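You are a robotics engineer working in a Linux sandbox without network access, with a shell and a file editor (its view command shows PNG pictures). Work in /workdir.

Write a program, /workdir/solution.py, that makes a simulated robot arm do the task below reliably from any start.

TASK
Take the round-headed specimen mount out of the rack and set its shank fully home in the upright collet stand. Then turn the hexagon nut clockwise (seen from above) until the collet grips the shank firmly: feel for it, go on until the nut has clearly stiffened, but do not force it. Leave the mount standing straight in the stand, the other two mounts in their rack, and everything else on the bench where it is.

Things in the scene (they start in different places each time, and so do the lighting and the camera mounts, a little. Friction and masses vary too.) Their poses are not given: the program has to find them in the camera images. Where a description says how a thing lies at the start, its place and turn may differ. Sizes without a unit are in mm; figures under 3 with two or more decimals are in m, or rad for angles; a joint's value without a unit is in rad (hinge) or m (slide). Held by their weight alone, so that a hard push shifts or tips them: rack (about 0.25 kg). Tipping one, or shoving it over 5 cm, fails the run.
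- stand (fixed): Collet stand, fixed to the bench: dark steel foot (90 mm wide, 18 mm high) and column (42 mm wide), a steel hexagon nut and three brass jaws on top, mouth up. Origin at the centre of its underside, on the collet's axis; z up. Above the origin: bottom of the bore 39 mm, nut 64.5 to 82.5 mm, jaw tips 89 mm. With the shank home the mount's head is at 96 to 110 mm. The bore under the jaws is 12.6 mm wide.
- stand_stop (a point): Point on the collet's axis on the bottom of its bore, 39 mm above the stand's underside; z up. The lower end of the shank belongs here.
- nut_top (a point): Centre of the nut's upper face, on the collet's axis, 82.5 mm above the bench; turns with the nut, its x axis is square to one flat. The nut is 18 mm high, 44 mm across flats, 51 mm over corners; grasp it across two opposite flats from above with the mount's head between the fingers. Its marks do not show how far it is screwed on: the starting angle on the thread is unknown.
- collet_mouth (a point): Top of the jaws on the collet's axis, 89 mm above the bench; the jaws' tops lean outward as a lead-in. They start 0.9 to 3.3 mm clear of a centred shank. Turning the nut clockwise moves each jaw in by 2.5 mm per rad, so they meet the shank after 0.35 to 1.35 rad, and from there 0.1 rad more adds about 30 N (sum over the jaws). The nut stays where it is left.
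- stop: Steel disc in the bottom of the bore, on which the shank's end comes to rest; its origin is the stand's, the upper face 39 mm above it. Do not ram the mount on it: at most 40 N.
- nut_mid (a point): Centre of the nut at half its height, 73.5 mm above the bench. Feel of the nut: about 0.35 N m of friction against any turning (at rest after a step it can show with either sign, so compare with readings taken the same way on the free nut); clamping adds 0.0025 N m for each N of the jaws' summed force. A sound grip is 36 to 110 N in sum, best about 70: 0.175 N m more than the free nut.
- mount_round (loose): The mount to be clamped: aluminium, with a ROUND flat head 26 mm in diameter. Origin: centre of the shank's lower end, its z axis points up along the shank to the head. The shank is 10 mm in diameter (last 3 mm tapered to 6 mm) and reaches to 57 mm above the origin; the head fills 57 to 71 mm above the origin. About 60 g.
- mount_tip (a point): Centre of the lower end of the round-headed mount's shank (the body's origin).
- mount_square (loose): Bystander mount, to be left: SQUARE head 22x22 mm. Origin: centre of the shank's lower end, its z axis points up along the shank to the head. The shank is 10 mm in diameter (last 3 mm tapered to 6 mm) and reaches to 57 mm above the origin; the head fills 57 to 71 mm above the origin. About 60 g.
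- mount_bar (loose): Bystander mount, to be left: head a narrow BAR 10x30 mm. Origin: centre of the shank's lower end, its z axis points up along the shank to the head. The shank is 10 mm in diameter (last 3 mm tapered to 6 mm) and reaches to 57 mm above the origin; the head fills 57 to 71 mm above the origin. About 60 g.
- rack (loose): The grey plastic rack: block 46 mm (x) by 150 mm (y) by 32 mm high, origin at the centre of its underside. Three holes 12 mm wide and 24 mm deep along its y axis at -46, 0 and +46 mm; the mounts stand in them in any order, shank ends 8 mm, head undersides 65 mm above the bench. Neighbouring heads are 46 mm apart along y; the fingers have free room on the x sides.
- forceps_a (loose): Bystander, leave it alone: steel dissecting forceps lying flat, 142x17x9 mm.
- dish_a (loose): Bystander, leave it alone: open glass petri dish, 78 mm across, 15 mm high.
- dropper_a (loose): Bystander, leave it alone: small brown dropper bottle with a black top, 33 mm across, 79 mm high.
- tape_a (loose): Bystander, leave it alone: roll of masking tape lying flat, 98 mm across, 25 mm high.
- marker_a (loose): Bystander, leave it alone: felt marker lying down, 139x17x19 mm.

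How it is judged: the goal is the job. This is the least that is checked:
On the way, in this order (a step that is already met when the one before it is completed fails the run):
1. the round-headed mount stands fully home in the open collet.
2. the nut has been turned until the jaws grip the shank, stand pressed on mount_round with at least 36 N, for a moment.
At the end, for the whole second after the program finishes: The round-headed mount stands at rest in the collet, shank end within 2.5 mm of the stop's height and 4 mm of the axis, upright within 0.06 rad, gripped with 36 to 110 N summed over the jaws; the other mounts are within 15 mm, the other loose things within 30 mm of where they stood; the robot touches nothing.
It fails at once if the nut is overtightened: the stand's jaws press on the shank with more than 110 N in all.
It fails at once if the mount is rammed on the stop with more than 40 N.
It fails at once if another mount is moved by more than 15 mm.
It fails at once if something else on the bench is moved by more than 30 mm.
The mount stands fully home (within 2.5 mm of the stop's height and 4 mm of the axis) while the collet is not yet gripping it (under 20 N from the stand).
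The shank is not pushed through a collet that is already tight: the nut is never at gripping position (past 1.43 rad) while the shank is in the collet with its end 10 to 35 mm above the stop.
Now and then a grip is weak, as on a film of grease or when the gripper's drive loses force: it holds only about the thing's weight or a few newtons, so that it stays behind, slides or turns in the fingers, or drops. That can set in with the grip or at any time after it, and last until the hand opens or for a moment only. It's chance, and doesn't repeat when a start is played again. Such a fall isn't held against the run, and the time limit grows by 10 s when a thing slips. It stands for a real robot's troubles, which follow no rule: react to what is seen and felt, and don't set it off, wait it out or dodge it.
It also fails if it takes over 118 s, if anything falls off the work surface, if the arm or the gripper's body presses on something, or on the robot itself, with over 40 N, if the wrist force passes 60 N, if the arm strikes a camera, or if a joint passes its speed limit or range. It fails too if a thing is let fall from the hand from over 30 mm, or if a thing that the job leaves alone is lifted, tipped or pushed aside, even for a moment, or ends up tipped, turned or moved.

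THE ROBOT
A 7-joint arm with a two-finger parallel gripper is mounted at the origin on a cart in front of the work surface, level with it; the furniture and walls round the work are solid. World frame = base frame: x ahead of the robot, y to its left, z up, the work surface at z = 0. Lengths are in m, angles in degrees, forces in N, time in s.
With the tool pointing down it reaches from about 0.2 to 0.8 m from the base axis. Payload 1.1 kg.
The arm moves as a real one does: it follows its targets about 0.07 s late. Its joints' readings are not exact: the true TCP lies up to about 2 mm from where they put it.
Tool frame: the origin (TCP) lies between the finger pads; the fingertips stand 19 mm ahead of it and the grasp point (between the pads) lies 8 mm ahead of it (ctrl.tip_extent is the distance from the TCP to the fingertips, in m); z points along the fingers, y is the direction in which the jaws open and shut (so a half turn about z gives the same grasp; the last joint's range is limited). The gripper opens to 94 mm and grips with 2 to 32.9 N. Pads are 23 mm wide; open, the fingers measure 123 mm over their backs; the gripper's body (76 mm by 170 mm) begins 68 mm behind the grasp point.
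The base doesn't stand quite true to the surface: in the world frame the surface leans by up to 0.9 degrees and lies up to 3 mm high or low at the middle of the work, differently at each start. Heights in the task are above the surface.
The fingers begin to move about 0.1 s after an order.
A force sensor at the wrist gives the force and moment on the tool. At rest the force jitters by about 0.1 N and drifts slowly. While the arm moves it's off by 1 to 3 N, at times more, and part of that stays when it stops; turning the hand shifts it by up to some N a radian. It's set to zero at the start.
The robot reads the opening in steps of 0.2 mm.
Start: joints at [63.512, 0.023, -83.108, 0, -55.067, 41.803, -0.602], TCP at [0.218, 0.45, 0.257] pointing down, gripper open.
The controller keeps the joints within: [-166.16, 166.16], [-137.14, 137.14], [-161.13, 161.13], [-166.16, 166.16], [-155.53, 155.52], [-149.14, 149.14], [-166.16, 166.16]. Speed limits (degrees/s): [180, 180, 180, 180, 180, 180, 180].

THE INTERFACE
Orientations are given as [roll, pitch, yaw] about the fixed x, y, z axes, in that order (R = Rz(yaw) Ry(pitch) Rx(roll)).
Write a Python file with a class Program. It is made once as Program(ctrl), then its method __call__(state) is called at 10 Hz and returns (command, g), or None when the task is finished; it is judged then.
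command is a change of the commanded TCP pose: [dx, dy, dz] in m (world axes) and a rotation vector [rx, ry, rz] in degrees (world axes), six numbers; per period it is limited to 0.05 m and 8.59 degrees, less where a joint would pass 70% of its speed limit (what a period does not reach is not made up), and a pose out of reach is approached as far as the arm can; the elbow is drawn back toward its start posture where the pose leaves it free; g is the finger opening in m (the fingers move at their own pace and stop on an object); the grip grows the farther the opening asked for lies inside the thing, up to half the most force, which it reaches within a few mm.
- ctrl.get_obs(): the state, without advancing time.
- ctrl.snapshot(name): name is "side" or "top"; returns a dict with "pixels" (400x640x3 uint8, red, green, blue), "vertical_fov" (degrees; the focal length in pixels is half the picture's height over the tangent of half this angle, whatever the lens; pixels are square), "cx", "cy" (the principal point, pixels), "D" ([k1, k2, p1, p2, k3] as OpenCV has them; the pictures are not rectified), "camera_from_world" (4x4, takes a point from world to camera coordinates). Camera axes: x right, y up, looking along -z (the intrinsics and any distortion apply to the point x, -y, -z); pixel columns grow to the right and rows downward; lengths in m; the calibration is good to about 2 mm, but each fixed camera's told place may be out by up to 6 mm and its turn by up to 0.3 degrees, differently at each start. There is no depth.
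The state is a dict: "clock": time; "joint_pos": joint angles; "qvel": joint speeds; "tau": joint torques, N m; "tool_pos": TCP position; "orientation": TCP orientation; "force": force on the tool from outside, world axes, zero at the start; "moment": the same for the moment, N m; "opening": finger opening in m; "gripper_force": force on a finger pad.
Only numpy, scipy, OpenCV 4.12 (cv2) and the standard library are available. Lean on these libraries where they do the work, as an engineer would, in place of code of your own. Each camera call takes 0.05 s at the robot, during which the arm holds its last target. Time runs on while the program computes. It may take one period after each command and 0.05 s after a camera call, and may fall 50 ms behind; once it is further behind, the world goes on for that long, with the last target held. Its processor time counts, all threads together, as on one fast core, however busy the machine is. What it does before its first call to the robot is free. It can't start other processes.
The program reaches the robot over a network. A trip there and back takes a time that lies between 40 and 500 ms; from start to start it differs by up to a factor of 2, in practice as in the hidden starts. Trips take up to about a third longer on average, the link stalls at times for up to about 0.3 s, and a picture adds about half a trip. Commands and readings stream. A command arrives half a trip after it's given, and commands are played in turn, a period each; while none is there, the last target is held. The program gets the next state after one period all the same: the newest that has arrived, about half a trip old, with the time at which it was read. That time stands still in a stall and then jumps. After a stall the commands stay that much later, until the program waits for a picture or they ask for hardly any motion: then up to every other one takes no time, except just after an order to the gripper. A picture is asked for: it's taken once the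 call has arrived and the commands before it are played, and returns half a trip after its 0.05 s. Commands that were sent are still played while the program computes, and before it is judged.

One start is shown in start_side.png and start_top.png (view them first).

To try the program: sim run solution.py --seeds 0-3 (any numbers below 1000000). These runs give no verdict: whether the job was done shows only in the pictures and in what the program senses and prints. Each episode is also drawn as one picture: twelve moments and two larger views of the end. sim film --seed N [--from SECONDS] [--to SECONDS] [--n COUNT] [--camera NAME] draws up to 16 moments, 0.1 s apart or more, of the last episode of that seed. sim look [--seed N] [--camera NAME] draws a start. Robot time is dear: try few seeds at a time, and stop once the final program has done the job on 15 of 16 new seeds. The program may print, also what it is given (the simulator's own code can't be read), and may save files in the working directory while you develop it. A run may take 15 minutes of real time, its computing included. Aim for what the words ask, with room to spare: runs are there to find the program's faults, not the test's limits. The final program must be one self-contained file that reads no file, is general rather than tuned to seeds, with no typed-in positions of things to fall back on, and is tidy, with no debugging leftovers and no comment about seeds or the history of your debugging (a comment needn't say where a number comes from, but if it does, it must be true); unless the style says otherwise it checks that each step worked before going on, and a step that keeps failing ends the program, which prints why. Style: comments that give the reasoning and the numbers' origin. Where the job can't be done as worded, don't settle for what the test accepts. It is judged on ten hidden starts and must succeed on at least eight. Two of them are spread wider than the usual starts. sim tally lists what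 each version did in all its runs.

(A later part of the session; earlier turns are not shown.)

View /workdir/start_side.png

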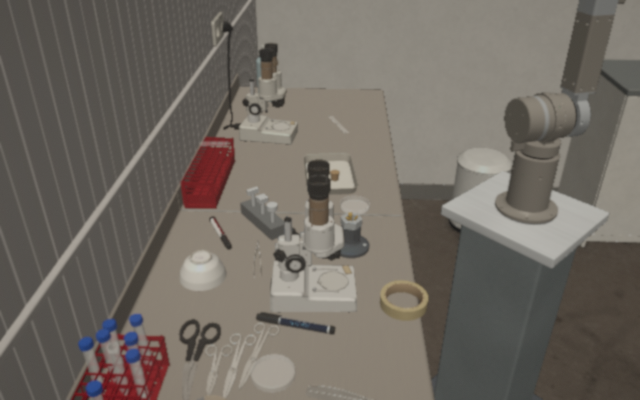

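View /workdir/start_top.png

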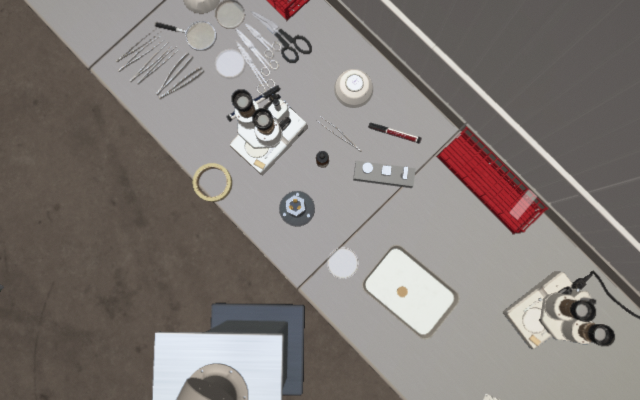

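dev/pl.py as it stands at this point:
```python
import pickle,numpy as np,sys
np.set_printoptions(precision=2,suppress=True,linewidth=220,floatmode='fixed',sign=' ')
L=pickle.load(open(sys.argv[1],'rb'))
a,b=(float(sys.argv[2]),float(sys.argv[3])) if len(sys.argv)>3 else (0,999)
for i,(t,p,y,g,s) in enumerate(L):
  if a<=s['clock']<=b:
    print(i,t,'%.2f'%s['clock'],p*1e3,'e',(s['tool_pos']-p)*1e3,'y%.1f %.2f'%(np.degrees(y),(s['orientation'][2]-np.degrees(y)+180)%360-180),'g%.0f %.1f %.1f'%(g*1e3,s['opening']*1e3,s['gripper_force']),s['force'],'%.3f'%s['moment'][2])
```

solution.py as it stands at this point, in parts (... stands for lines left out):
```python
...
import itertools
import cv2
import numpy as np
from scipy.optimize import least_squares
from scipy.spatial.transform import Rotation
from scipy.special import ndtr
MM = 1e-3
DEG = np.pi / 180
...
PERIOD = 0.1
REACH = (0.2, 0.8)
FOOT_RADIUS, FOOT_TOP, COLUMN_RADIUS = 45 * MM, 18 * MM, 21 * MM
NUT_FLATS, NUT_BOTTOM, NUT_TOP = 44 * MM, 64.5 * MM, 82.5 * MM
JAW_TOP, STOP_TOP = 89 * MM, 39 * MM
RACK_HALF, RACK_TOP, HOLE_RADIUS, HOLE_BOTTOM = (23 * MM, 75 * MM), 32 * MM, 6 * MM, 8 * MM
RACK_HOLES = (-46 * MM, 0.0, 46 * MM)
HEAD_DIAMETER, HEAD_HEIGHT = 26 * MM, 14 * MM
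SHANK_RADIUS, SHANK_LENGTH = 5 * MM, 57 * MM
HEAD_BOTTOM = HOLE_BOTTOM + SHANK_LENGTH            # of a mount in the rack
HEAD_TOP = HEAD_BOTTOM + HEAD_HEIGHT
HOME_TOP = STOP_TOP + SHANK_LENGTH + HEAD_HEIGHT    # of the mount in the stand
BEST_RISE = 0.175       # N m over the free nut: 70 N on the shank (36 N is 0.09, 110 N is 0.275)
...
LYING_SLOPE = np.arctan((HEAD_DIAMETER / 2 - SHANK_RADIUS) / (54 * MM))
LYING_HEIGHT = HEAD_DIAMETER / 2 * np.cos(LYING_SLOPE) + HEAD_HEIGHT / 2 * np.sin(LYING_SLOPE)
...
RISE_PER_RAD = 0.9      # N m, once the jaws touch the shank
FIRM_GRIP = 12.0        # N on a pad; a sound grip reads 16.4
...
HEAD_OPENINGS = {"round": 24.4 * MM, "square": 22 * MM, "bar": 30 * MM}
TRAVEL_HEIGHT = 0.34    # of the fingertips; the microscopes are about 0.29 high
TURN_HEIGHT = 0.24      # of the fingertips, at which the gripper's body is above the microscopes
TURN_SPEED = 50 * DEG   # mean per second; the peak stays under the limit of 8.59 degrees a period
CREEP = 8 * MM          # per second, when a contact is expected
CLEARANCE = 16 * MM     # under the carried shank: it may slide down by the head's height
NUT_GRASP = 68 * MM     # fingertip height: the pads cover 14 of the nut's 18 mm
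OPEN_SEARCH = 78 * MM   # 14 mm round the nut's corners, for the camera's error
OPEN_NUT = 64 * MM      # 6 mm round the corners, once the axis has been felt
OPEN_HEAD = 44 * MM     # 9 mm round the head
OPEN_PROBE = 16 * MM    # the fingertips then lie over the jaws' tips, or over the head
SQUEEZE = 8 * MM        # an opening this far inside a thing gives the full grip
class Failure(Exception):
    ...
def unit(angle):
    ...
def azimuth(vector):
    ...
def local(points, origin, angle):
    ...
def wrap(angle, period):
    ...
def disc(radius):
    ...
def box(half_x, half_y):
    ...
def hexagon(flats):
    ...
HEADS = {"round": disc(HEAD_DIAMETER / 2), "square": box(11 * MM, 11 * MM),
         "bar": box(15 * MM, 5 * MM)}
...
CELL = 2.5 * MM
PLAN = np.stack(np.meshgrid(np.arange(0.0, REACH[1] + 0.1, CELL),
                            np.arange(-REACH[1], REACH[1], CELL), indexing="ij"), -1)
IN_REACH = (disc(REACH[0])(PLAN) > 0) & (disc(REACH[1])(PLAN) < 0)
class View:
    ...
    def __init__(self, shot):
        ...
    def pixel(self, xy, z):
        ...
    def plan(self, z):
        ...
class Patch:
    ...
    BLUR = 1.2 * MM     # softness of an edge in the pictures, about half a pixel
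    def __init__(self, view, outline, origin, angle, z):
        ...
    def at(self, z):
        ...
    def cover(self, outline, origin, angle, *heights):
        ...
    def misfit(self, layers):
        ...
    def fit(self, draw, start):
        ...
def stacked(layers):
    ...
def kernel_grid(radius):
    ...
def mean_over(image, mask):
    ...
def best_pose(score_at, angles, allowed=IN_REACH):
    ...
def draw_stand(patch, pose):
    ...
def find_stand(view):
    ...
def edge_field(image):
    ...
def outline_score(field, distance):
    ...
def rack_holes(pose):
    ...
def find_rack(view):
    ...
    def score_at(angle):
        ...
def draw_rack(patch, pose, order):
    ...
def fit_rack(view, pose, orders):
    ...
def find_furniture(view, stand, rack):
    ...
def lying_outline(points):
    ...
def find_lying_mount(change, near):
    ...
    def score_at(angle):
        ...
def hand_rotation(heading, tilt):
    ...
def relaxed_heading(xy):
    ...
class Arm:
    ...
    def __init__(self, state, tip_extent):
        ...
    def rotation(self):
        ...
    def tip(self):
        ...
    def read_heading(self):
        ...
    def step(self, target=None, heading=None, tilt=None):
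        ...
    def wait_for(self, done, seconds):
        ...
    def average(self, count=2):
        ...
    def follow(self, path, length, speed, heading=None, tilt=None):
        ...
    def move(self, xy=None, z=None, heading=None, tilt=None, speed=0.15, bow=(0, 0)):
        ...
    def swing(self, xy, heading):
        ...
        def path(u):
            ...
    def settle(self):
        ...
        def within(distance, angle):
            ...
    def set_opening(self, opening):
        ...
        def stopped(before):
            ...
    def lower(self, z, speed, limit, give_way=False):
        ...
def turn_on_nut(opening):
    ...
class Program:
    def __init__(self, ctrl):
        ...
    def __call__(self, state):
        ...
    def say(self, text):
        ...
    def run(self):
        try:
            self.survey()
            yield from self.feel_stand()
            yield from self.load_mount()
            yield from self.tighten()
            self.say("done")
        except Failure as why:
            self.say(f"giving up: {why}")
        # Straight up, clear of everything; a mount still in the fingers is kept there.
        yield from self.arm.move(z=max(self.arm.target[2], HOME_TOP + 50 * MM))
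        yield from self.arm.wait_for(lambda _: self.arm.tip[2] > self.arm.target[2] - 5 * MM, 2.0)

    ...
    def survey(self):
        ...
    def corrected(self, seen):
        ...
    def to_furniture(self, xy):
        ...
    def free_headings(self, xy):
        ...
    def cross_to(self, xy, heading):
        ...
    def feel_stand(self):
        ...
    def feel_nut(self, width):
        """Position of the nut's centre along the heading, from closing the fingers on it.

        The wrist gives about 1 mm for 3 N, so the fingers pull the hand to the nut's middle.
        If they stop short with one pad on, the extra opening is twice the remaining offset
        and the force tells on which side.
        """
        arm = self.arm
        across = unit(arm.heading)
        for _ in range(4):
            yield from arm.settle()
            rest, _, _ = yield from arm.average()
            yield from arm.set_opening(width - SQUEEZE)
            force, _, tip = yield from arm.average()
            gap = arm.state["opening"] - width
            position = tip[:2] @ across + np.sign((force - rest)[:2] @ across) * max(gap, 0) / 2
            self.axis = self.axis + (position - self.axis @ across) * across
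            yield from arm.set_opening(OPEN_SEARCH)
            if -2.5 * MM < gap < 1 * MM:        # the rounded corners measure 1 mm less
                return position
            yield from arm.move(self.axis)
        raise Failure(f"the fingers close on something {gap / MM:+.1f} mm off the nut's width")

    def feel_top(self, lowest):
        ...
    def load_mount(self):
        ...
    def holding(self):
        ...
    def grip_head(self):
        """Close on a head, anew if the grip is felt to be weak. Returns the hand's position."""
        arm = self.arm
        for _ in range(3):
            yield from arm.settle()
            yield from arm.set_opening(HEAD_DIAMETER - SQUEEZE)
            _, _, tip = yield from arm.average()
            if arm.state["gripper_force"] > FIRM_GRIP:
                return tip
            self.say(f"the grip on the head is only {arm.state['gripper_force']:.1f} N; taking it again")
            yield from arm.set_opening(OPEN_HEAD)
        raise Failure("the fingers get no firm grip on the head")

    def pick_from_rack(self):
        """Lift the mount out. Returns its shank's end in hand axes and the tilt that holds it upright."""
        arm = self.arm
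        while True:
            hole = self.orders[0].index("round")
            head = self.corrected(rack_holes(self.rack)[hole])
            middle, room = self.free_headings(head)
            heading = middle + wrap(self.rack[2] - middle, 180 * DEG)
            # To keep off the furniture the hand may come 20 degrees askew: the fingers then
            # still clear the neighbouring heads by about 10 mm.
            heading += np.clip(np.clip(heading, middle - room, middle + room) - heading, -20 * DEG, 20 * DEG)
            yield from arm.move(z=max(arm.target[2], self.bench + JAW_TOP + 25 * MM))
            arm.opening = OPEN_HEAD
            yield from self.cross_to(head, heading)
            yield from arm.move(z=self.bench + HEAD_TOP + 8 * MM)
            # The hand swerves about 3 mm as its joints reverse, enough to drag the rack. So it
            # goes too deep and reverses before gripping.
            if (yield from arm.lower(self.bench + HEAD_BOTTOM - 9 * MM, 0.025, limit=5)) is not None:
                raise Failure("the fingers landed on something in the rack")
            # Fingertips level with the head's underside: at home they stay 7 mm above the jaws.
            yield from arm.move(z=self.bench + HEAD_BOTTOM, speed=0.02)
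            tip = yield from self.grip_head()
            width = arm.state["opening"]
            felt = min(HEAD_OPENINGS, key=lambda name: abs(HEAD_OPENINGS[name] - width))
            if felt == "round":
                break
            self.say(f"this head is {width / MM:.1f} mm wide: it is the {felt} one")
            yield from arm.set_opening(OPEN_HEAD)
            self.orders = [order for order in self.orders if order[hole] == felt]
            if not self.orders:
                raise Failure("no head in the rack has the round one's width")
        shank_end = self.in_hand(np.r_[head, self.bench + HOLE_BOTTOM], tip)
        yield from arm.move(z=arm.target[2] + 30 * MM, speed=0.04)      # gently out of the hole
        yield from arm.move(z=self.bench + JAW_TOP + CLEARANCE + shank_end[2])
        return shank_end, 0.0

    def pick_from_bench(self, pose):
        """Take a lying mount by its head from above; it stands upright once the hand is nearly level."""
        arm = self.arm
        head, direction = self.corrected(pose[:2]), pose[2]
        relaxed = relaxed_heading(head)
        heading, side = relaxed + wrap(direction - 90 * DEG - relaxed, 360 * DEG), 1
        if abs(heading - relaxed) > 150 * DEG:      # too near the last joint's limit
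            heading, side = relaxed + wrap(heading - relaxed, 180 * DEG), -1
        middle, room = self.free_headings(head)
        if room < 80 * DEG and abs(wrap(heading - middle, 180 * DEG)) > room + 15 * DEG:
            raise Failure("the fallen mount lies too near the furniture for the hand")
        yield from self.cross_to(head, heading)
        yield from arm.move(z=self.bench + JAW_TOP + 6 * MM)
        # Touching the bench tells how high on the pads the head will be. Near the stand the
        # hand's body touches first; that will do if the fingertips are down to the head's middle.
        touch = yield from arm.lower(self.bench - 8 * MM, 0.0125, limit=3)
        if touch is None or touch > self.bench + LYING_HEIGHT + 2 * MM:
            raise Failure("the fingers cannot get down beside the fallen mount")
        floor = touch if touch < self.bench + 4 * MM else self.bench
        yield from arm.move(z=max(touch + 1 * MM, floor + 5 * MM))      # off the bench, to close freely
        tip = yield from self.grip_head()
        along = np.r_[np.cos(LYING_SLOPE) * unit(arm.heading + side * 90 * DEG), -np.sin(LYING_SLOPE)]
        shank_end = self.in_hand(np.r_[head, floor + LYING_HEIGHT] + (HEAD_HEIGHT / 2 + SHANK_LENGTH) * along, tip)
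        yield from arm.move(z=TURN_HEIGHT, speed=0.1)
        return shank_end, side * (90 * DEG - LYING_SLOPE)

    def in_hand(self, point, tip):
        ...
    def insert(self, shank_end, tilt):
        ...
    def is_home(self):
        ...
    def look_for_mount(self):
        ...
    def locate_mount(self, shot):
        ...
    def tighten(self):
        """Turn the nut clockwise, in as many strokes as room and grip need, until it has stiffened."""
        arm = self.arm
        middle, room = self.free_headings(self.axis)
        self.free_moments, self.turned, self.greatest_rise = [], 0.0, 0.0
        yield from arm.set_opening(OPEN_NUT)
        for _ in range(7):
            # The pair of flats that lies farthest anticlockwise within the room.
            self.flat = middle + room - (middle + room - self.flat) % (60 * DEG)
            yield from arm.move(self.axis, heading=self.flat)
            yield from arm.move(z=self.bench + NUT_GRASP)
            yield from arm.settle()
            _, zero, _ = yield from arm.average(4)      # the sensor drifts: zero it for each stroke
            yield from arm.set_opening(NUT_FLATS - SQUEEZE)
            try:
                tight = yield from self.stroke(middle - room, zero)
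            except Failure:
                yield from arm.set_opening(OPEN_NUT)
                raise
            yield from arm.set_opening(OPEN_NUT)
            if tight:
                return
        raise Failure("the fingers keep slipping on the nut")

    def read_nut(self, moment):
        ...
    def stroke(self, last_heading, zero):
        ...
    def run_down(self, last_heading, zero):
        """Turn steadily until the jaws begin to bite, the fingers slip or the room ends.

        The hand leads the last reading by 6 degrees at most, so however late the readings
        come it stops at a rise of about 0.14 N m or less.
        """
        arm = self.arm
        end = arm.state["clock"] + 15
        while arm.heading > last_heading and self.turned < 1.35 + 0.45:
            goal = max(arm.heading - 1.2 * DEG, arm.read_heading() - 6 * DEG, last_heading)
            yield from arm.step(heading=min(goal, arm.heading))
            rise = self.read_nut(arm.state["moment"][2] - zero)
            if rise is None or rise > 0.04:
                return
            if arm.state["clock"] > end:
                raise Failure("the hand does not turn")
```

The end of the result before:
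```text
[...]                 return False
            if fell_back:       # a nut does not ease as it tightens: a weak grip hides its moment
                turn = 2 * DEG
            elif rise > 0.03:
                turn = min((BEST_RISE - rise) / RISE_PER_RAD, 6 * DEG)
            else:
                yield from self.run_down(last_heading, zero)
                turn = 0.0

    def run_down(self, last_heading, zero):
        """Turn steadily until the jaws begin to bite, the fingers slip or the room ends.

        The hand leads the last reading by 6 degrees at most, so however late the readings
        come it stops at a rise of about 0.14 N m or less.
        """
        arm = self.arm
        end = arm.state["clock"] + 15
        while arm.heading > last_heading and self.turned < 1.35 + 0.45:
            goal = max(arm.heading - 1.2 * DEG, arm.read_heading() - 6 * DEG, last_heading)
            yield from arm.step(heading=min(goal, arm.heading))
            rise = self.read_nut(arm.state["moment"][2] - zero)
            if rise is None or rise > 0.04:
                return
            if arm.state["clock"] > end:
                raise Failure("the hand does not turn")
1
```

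```bash
cd /workdir; python3 - <<'E'
import pickle,glob,numpy as np,itertools,collections
R=collections.defaultdict(list)
for f in glob.glob('data/run_*.pkl'):
    L=pickle.load(open(f,'rb'))
    for tag,g in itertools.groupby(L,key=lambda l:l[0]):
        g=list(g)
        if not (tag.endswith('lower') or tag.endswith('feel_t')) or len(g)<8: continue
        z=np.array([l[1][2] for l in g]);k=np.nonzero(np.diff(z)<-1e-4)[0]
        d=[i for i in k if abs(z[i+1]-z[i])<.0026 and z[i]-z[-1]<.12]
        if not d: continue
        i0=d[0]; F=np.array([l[4]['force'][2] for l in g]);Z=np.array([l[4]['tool_pos'][2] for l in g])
        m=(np.arange(len(g))>i0)&(Z>Z.min()+.0015)
        if m.any(): R[tag].append((F[m]-F[max(i0-1,0):i0+1].mean()).max())
for t,v in R.items(): print(t,len(v),np.round(sorted(v)[-5:],1))
E
```

```text
feel_s/feel_t/lower 16 [0.6 0.7 0.7 0.7 0.7]
load_m/pick_f/lower 23 [0.7 0.7 0.8 0.8 0.9]
load_m/is_hom/feel_t 6 [0.3 0.4 0.4 0.7 2.9]
load_m/insert/lower 9 [0.7 0.7 0.8 1.  1. ]
load_m/insert/feel_t 8 [2.7 2.8 3.1 3.7 4.2]
```

```bash
cd /workdir; python3 - <<'E'
s=open('/workdir/solution.py').read()
def rep(a,b):
    global s
    assert s.count(a)==1,(s.count(a),a)
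    s=s.replace(a,b)
rep("""        shank_end = self.in_hand(np.r_[head, floor + LYING_HEIGHT] + (HEAD_HEIGHT / 2 + SHANK_LENGTH) * along, tip)
""","""        centre = np.r_[head, floor + LYING_HEIGHT]
        shank_end = self.in_hand(centre + (HEAD_HEIGHT / 2 + SHANK_LENGTH) * along, tip)
""")
rep("""            heading += np.clip(np.clip(heading, middle - room, middle + room) - heading, -20 * DEG, 20 * DEG)
""","""            safe = np.clip(heading, middle - room, middle + room)
            heading = np.clip(safe, heading - 20 * DEG, heading + 20 * DEG)
""")
rep("""        if arm.state["clock"] > end:""","""        if arm.state["clock"] > end:""") if False else None
rep("""        # Straight up, clear of everything; a mount still in the fingers is kept there.
""","""        # Straight up and clear; a mount still in the fingers is kept there.
""")
rep("# the rounded corners measure 1 mm less","# across corners the nut measures 1 mm less")
open('/workdir/solution.py','w').write(s)
E
sim run solution.py --seeds 2000-2007
```

```text
seed 2000: ran (57.1 s, 1.1 s of it while the program computed)
  peaks (forces smoothed over 0.04 s; joint_speed as a share of its limit): {'wrist_N': 14.57, 'joint_speed': 0.43}
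  printed:
      0.0 s  stand at [ 0.4   -0.266], rack at [ 0.457 -0.488] with heads bar, square, round
     18.9 s  stand felt [-0.6 -3.8] mm from where it was seen, bench at 3.6 mm
     41.0 s  head's top felt -1.1 mm from its height at home
     53.9 s  nut turned 1.28 rad, moment 0.156 N m over the free nut's 0.362: about 62 N
     54.5 s  done
seed 2001: ran (33.98 s, 0.99 s of it while the program computed)
  peaks (forces smoothed over 0.04 s; joint_speed as a share of its limit): {'wrist_N': 17.84, 'joint_speed': 0.43}
  printed:
      0.0 s  stand at [ 0.463 -0.272], rack at [ 0.521 -0.444] with heads square, bar, round
     20.3 s  stand felt [ 1.5 -6.1] mm from where it was seen, bench at -1.6 mm
     27.5 s  the grip on the head is only 1.6 N; taking it again
     29.1 s  the grip on the head is only 3.3 N; taking it again
     30.7 s  the grip on the head is only 2.9 N; taking it again
     31.3 s  giving up: the fingers get no firm grip on the head
seed 2002: ran (61.69 s, 0.97 s of it while the program computed)
  peaks (forces smoothed over 0.04 s; joint_speed as a share of its limit): {'wrist_N': 18.39, 'joint_speed': 0.43}
  printed:
      0.0 s  stand at [ 0.406 -0.234], rack at [ 0.44  -0.492] with heads bar, square, round
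     20.0 s  stand felt [ 0.4 -5.9] mm from where it was seen, bench at 3.1 mm
     46.1 s  head's top felt -1.0 mm from its height at home
     58.4 s  nut turned 0.74 rad, moment 0.160 N m over the free nut's 0.357: about 64 N
     59.0 s  done
seed 2003: ran (61.81 s, 1.32 s of it while the program computed)
  peaks (forces smoothed over 0.04 s; joint_speed as a share of its limit): {'wrist_N': 12.98, 'joint_speed': 0.43}
  printed:
      0.0 s  stand at [ 0.486 -0.191], rack at [ 0.541 -0.394] with heads bar, square, round
     19.5 s  stand felt [ 4.3 -2.2] mm from where it was seen, bench at -2.1 mm
     44.3 s  head's top felt -1.0 mm from its height at home
     58.8 s  nut turned 0.84 rad, moment 0.197 N m over the free nut's 0.353: about 79 N
     59.3 s  done
seed 2004: ran (66.5 s, 0.91 s of it while the program computed)
  peaks (forces smoothed over 0.04 s; joint_speed as a share of its limit): {'wrist_N': 16.02, 'joint_speed': 0.43}
  printed:
      0.0 s  stand at [ 0.476 -0.208], rack at [ 0.523 -0.405] with heads square, bar, round
     20.6 s  stand felt [ 0.8 -3. ] mm from where it was seen, bench at 2.9 mm
     48.2 s  head's top felt -1.1 mm from its height at home
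     63.0 s  nut turned 1.43 rad, moment 0.180 N m over the free nut's 0.354: about 72 N
     63.6 s  done
seed 2005: ran (59.14 s, 0.96 s of it while the program computed)
  peaks (forces smoothed over 0.04 s; joint_speed as a share of its limit): {'wrist_N': 18.95, 'joint_speed': 0.43}
  printed:
      0.0 s  stand at [ 0.447 -0.146], rack at [ 0.461 -0.332] with heads bar, round, square
     18.6 s  stand felt [-0.9 -3.8] mm from where it was seen, bench at 1.2 mm
     43.1 s  head's top felt -0.8 mm from its height at home
     55.8 s  nut turned 1.01 rad, moment 0.166 N m over the free nut's 0.348: about 67 N
     56.5 s  done
seed 2006: ran (55.58 s, 0.92 s of it while the program computed)
  peaks (forces smoothed over 0.04 s; joint_speed as a share of its limit): {'wrist_N': 14.03, 'joint_speed': 0.43}
  printed:
      0.0 s  stand at [ 0.493 -0.262], rack at [ 0.509 -0.434] with heads bar, square, round
     19.1 s  stand felt [-6.   1.5] mm from where it was seen, bench at -1.7 mm
     41.2 s  head's top felt -1.0 mm from its height at home
     52.6 s  nut turned 0.98 rad, moment 0.170 N m over the free nut's 0.353: about 68 N
     53.1 s  done
seed 2007: ran (53.13 s, 1.02 s of it while the program computed)
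  peaks (forces smoothed over 0.04 s; joint_speed as a share of its limit): {'wrist_N': 14.97, 'joint_speed': 0.43}
  printed:
      0.0 s  stand at [ 0.446 -0.287], rack at [ 0.471 -0.471] with heads bar, square, round
     18.6 s  stand felt [ 1.1 -2.5] mm from where it was seen, bench at 0.3 mm
     40.0 s  head's top felt -0.9 mm from its height at home
     50.1 s  nut turned 0.72 rad, moment 0.164 N m over the free nut's 0.352: about 66 N
     50.6 s  done
seed 2000 drawn, picture: /workdir/pics/film_86_2000.png
seed 2001 drawn, picture: /workdir/pics/film_86_2001.png
seed 2002 drawn, picture: /workdir/pics/film_86_2002.png
seed 2003 drawn, picture: /workdir/pics/film_86_2003.png
seed 2004 drawn, picture: /workdir/pics/film_86_2004.png
seed 2005 drawn, picture: /workdir/pics/film_86_2005.png
seed 2006 drawn, picture: /workdir/pics/film_86_2006.png
seed 2007 drawn, picture: /workdir/pics/film_86_2007.png
8 run
```

```bash
cd /workdir; sim film --seed 2001 --from 25.5 --to 32 --n 12; cat solution.py dev/tail.py > dev/t.py; sim run dev/t.py --seeds 2001; python3 dev/pl.py data/run_224525468.pkl 25.3 28.2 | cut -c1-170
```

```text
picture: /workdir/pics/part_3_2001.png
seed 2001: ran (59.19 s, 0.92 s of it while the program computed)
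  peaks (forces smoothed over 0.04 s; joint_speed as a share of its limit): {'wrist_N': 18.11, 'joint_speed': 0.43}
  printed:
    /workdir/data/run_226429328.pkl
      0.0 s  stand at [ 0.463 -0.272], rack at [ 0.521 -0.444] with heads square, bar, round
     20.6 s  stand felt [ 1.6 -6.1] mm from where it was seen, bench at -1.6 mm
     45.6 s  head's top felt -1.0 mm from its height at home
     55.9 s  nut turned 0.76 rad, moment 0.182 N m over the free nut's 0.358: about 73 N
     56.5 s  done
seed 2001 drawn, picture: /workdir/pics/film_87_2001.png
1 run
240 load_m/pick_f/grip_h 25.40 [ 506.93 -413.44   84.59] e [ 0.37  0.57  0.66] y-272.9 -0.01 g18 44.0 0.0 [-0.83  0.28  0.08] -0.011
241 load_m/pick_f/grip_h 25.51 [ 506.93 -413.44   84.59] e [ 0.41  0.57  0.76] y-272.9 -0.01 g18 44.0 0.0 [-0.60  0.42  0.12] 0.001
242 load_m/pick_f/grip_h 25.61 [ 506.93 -413.44   84.59] e [ 0.37  0.56  0.77] y-272.9 -0.01 g18 44.0 0.0 [-0.66  0.29  0.04] 0.001
243 load_m/pick_f/grip_h 25.70 [ 506.93 -413.44   84.59] e [ 0.38  0.57  0.79] y-272.9 -0.01 g18 43.2 0.0 [-0.67  0.37 -0.02] -0.002
244 load_m/pick_f/grip_h 25.82 [ 506.93 -413.44   84.59] e [ 0.38  0.57  0.81] y-272.9 -0.01 g18 25.3 0.0 [-0.80  0.33  0.06] 0.002
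245 load_m/pick_f/grip_h 25.91 [ 506.93 -413.44   84.59] e [ 0.26  0.43  0.82] y-272.9 -0.00 g18 24.4 16.4 [-0.60  0.43 -0.26] -0.003
246 load_m/pick_f/grip_h 26.02 [ 506.93 -413.44   84.59] e [ 0.12  0.26  0.81] y-272.9 0.00 g18 24.6 12.3 [-0.65  0.08  0.01] 0.004
247 load_m/pick_f/grip_h 26.11 [ 506.93 -413.44   84.59] e [ 0.12  0.26  0.81] y-272.9 0.00 g18 24.9 1.1 [-0.75  0.15  0.02] 0.001
248 load_m/pick_f/grip_h 26.20 [ 506.93 -413.44   84.59] e [ 0.12  0.27  0.81] y-272.9 0.01 g44 24.9 0.9 [-0.55  0.13 -0.06] 0.000
249 load_m/pick_f/grip_h 26.31 [ 506.93 -413.44   84.59] e [ 0.09  0.24  0.81] y-272.9 -0.00 g44 24.9 0.9 [-0.57  0.19  0.04] -0.004
250 load_m/pick_f/grip_h 26.42 [ 506.93 -413.44   84.59] e [ 0.12  0.27  0.81] y-272.9 0.00 g44 24.9 0.9 [-0.52  0.23 -0.04] -0.007
251 load_m/pick_f/grip_h 26.52 [ 506.93 -413.44   84.59] e [ 0.11  0.25  0.82] y-272.9 0.00 g44 24.9 0.9 [-0.70  0.25 -0.03] -0.012
252 load_m/pick_f/grip_h 26.61 [ 506.93 -413.44   84.59] e [ 0.12  0.25  0.83] y-272.9 0.00 g44 26.3 0.0 [-0.51  0.10 -0.00] -0.008
253 load_m/pick_f/grip_h 26.71 [ 506.93 -413.44   84.59] e [ 0.12  0.25  0.82] y-272.9 0.00 g44 40.0 0.0 [-0.47  0.02  0.01] -0.001
254 load_m/pick_f/grip_h 26.78 [ 506.93 -413.44   84.59] e [-0.12  0.44  0.77] y-272.9 -0.00 g44 43.2 0.0 [-0.45  0.04  0.01] -0.005
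255 load_m/pick_f/grip_h 26.91 [ 506.93 -413.44   84.59] e [-0.13  0.46  0.75] y-272.9 0.00 g18 44.0 0.0 [-0.53  0.02  0.08] -0.008
256 load_m/pick_f/grip_h 27.02 [ 506.93 -413.44   84.59] e [-0.14  0.46  0.76] y-272.9 0.00 g18 44.0 0.0 [-0.53 -0.04 -0.04] -0.020
257 load_m/pick_f/grip_h 27.08 [ 506.93 -413.44   84.59] e [-0.13  0.46  0.75] y-272.9 0.00 g18 44.0 0.0 [-0.47  0.06 -0.15] -0.004
258 load_m/pick_f/grip_h 27.22 [ 506.93 -413.44   84.59] e [-0.13  0.46  0.76] y-272.9 0.00 g18 44.0 0.0 [-0.47 -0.03  0.08] -0.006
259 load_m/pick_f/grip_h 27.31 [ 506.93 -413.44   84.59] e [-0.13  0.47  0.75] y-272.9 0.00 g18 42.6 0.0 [-0.47  0.06 -0.04] -0.015
260 load_m/pick_f/grip_h 27.42 [ 506.93 -413.44   84.59] e [-0.14  0.47  0.76] y-272.9 0.00 g18 25.3 0.2 [-0.50 -0.02  0.02] 0.004
261 load_m/pick_f/grip_h 27.50 [ 506.93 -413.44   84.59] e [-0.15  0.46  0.74] y-272.9 0.00 g18 24.4 16.4 [-0.44  0.01  0.17] -0.001
262 load_m/pick_f/grip_h 27.61 [ 506.93 -413.44   84.59] e [-0.09  0.43  0.81] y-272.9 0.00 g18 24.4 16.4 [-0.68 -0.07 -0.29] -0.012
263 load_m/pick_f/grip_h 27.71 [ 506.93 -413.44   84.59] e [ 0.18  0.22  1.19] y-272.9 0.00 g18 24.4 16.4 [-0.47  0.04 -0.49] -0.003
264 load_m/pick_f/move 27.81 [ 506.93 -413.44   85.73] e [ 0.22  0.19  0.10] y-272.9 0.00 g18 24.4 16.4 [-0.60 -0.10 -0.46] -0.004
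265 load_m/pick_f/move 27.91 [ 506.93 -413.44   88.98] e [ 0.21  0.18 -3.16] y-272.9 0.00 g18 24.4 16.4 [-0.52 -0.21 -0.49] -0.005
266 load_m/pick_f/move 28.00 [ 506.93 -413.44   93.85] e [ 0.20  0.16 -8.04] y-272.9 0.00 g18 24.4 16.4 [-0.56 -0.02 -0.42] -0.012
267 load_m/pick_f/move 28.12 [ 506.93 -413.44   99.59] e [  0.21   0.18 -13.77] y-272.9 0.00 g18 24.4 16.4 [-0.67 -0.34 -0.27] -0.011
```

View /workdir/pics/part_3_2001.png

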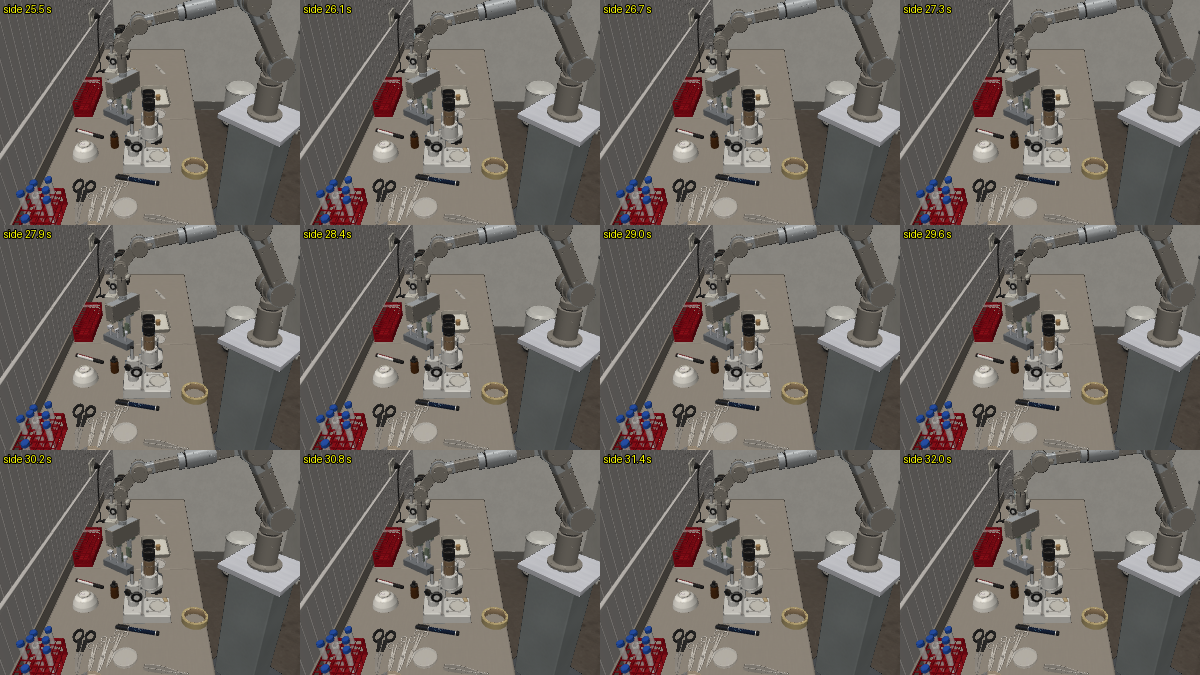

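```bash
cd /workdir; python3 - <<'E'
s=open('/workdir/solution.py').read()
def rep(a,b):
    global s
    assert s.count(a)==1,(s.count(a),a)
    s=s.replace(a,b)
rep("""        for _ in range(3):
            yield from arm.settle()
            yield from arm.set_opening(HEAD""","""        for _ in range(10):     # a try takes under 2 s, and weak grips can follow one another
            yield from arm.settle()
            yield from arm.set_opening(HEAD""")
rep("        for _ in range(7):\n","        for _ in range(10):     # three strokes do it in the narrowest room; the rest are for slips\n")
open('/workdir/solution.py','w').write(s)
E
sim run solution.py --seeds 3000-3007
```

```text
seed 3000: ran (60.13 s, 0.95 s of it while the program computed)
  peaks (forces smoothed over 0.04 s; joint_speed as a share of its limit): {'wrist_N': 17.71, 'joint_speed': 0.44}
  printed:
      0.0 s  stand at [ 0.393 -0.179], rack at [ 0.443 -0.371] with heads round, square, bar
     18.8 s  stand felt [ 2.7 -4.9] mm from where it was seen, bench at -0.6 mm
     25.9 s  the grip on the head is only 4.4 N; taking it again
     44.5 s  head's top felt -1.1 mm from its height at home
     57.0 s  nut turned 1.26 rad, moment 0.168 N m over the free nut's 0.348: about 67 N
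     57.6 s  done
seed 3001: ran (52.34 s, 0.76 s of it while the program computed)
  peaks (forces smoothed over 0.04 s; joint_speed as a share of its limit): {'wrist_N': 14.62, 'joint_speed': 0.49}
  printed:
      0.0 s  stand at [ 0.431 -0.215], rack at [ 0.431 -0.431] with heads square, bar, round
     16.8 s  stand felt [3.8 2.6] mm from where it was seen, bench at 3.3 mm
     38.4 s  head's top felt -1.1 mm from its height at home
     49.3 s  nut turned 1.22 rad, moment 0.169 N m over the free nut's 0.364: about 67 N
     49.8 s  done
seed 3002: ran (63.08 s, 0.98 s of it while the program computed)
  peaks (forces smoothed over 0.04 s; joint_speed as a share of its limit): {'wrist_N': 16.88, 'joint_speed': 0.45}
  printed:
      0.0 s  stand at [ 0.37  -0.294], rack at [ 0.436 -0.468] with heads square, bar, round
     20.3 s  stand felt [ 3.5 -4.3] mm from where it was seen, bench at 0.0 mm
     28.4 s  the grip on the head is only 2.2 N; taking it again
     48.0 s  head's top felt -1.1 mm from its height at home
     59.9 s  nut turned 1.46 rad, moment 0.171 N m over the free nut's 0.348: about 69 N
     60.5 s  done
seed 3003: ran (61.8 s, 0.94 s of it while the program computed)
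  peaks (forces smoothed over 0.04 s; joint_speed as a share of its limit): {'wrist_N': 17.27, 'joint_speed': 0.43}
  printed:
      0.0 s  stand at [ 0.434 -0.188], rack at [ 0.508 -0.408] with heads round, square, bar
     20.1 s  stand felt [-1.3  0. ] mm from where it was seen, bench at 0.8 mm
     47.1 s  head's top felt -0.7 mm from its height at home
     58.4 s  nut turned 0.74 rad, moment 0.162 N m over the free nut's 0.341: about 65 N
     59.1 s  done
seed 3004: ran (66.53 s, 1.18 s of it while the program computed)
  peaks (forces smoothed over 0.04 s; joint_speed as a share of its limit): {'wrist_N': 16.97, 'joint_speed': 0.43}
  printed:
      0.0 s  stand at [ 0.484 -0.118], rack at [ 0.5   -0.377] with heads round, bar, square
     18.8 s  stand felt [-4.2 -1.2] mm from where it was seen, bench at 3.1 mm
     45.7 s  head's top felt -1.1 mm from its height at home
     63.1 s  nut turned 1.27 rad, moment 0.164 N m over the free nut's 0.355: about 65 N
     64.0 s  done
seed 3005: ran (61.28 s, 0.71 s of it while the program computed)
  peaks (forces smoothed over 0.04 s; joint_speed as a share of its limit): {'wrist_N': 14.9, 'joint_speed': 0.44}
  printed:
      0.0 s  stand at [ 0.463 -0.126], rack at [ 0.566 -0.347] with heads round, bar, square
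     17.4 s  stand felt [1.3 6. ] mm from where it was seen, bench at 4.9 mm
     41.9 s  head's top felt -0.8 mm from its height at home
     58.0 s  nut turned 1.07 rad, moment 0.173 N m over the free nut's 0.350: about 69 N
     58.6 s  done
seed 3006: ran (58.09 s, 1.07 s of it while the program computed)
  peaks (forces smoothed over 0.04 s; joint_speed as a share of its limit): {'wrist_N': 15.61, 'joint_speed': 0.43}
  printed:
      0.0 s  stand at [ 0.391 -0.305], rack at [ 0.464 -0.481] with heads bar, square, round
     19.7 s  stand felt [ 1.8 -0.7] mm from where it was seen, bench at 1.5 mm
     44.0 s  head's top felt -0.8 mm from its height at home
     54.8 s  nut turned 0.75 rad, moment 0.173 N m over the free nut's 0.337: about 69 N
     55.4 s  done
seed 3007: ran (52.66 s, 0.92 s of it while the program computed)
  peaks (forces smoothed over 0.04 s; joint_speed as a share of its limit): {'wrist_N': 11.71, 'joint_speed': 0.43}
  printed:
      0.0 s  stand at [ 0.434 -0.176], rack at [ 0.487 -0.401] with heads bar, round, square
     17.5 s  stand felt [-3.3 -0.1] mm from where it was seen, bench at 0.1 mm
     39.5 s  head's top felt -0.7 mm from its height at home
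     49.7 s  nut turned 0.64 rad, moment 0.166 N m over the free nut's 0.359: about 66 N
     50.2 s  done
seed 3000 drawn, picture: /workdir/pics/film_95_3000.png
seed 3001 drawn, picture: /workdir/pics/film_95_3001.png
seed 3002 drawn, picture: /workdir/pics/film_95_3002.png
seed 3003 drawn, picture: /workdir/pics/film_95_3003.png
seed 3004 drawn, picture: /workdir/pics/film_95_3004.png
seed 3005 drawn, picture: /workdir/pics/film_95_3005.png
seed 3006 drawn, picture: /workdir/pics/film_95_3006.png
seed 3007 drawn, picture: /workdir/pics/film_95_3007.png
8 run
```

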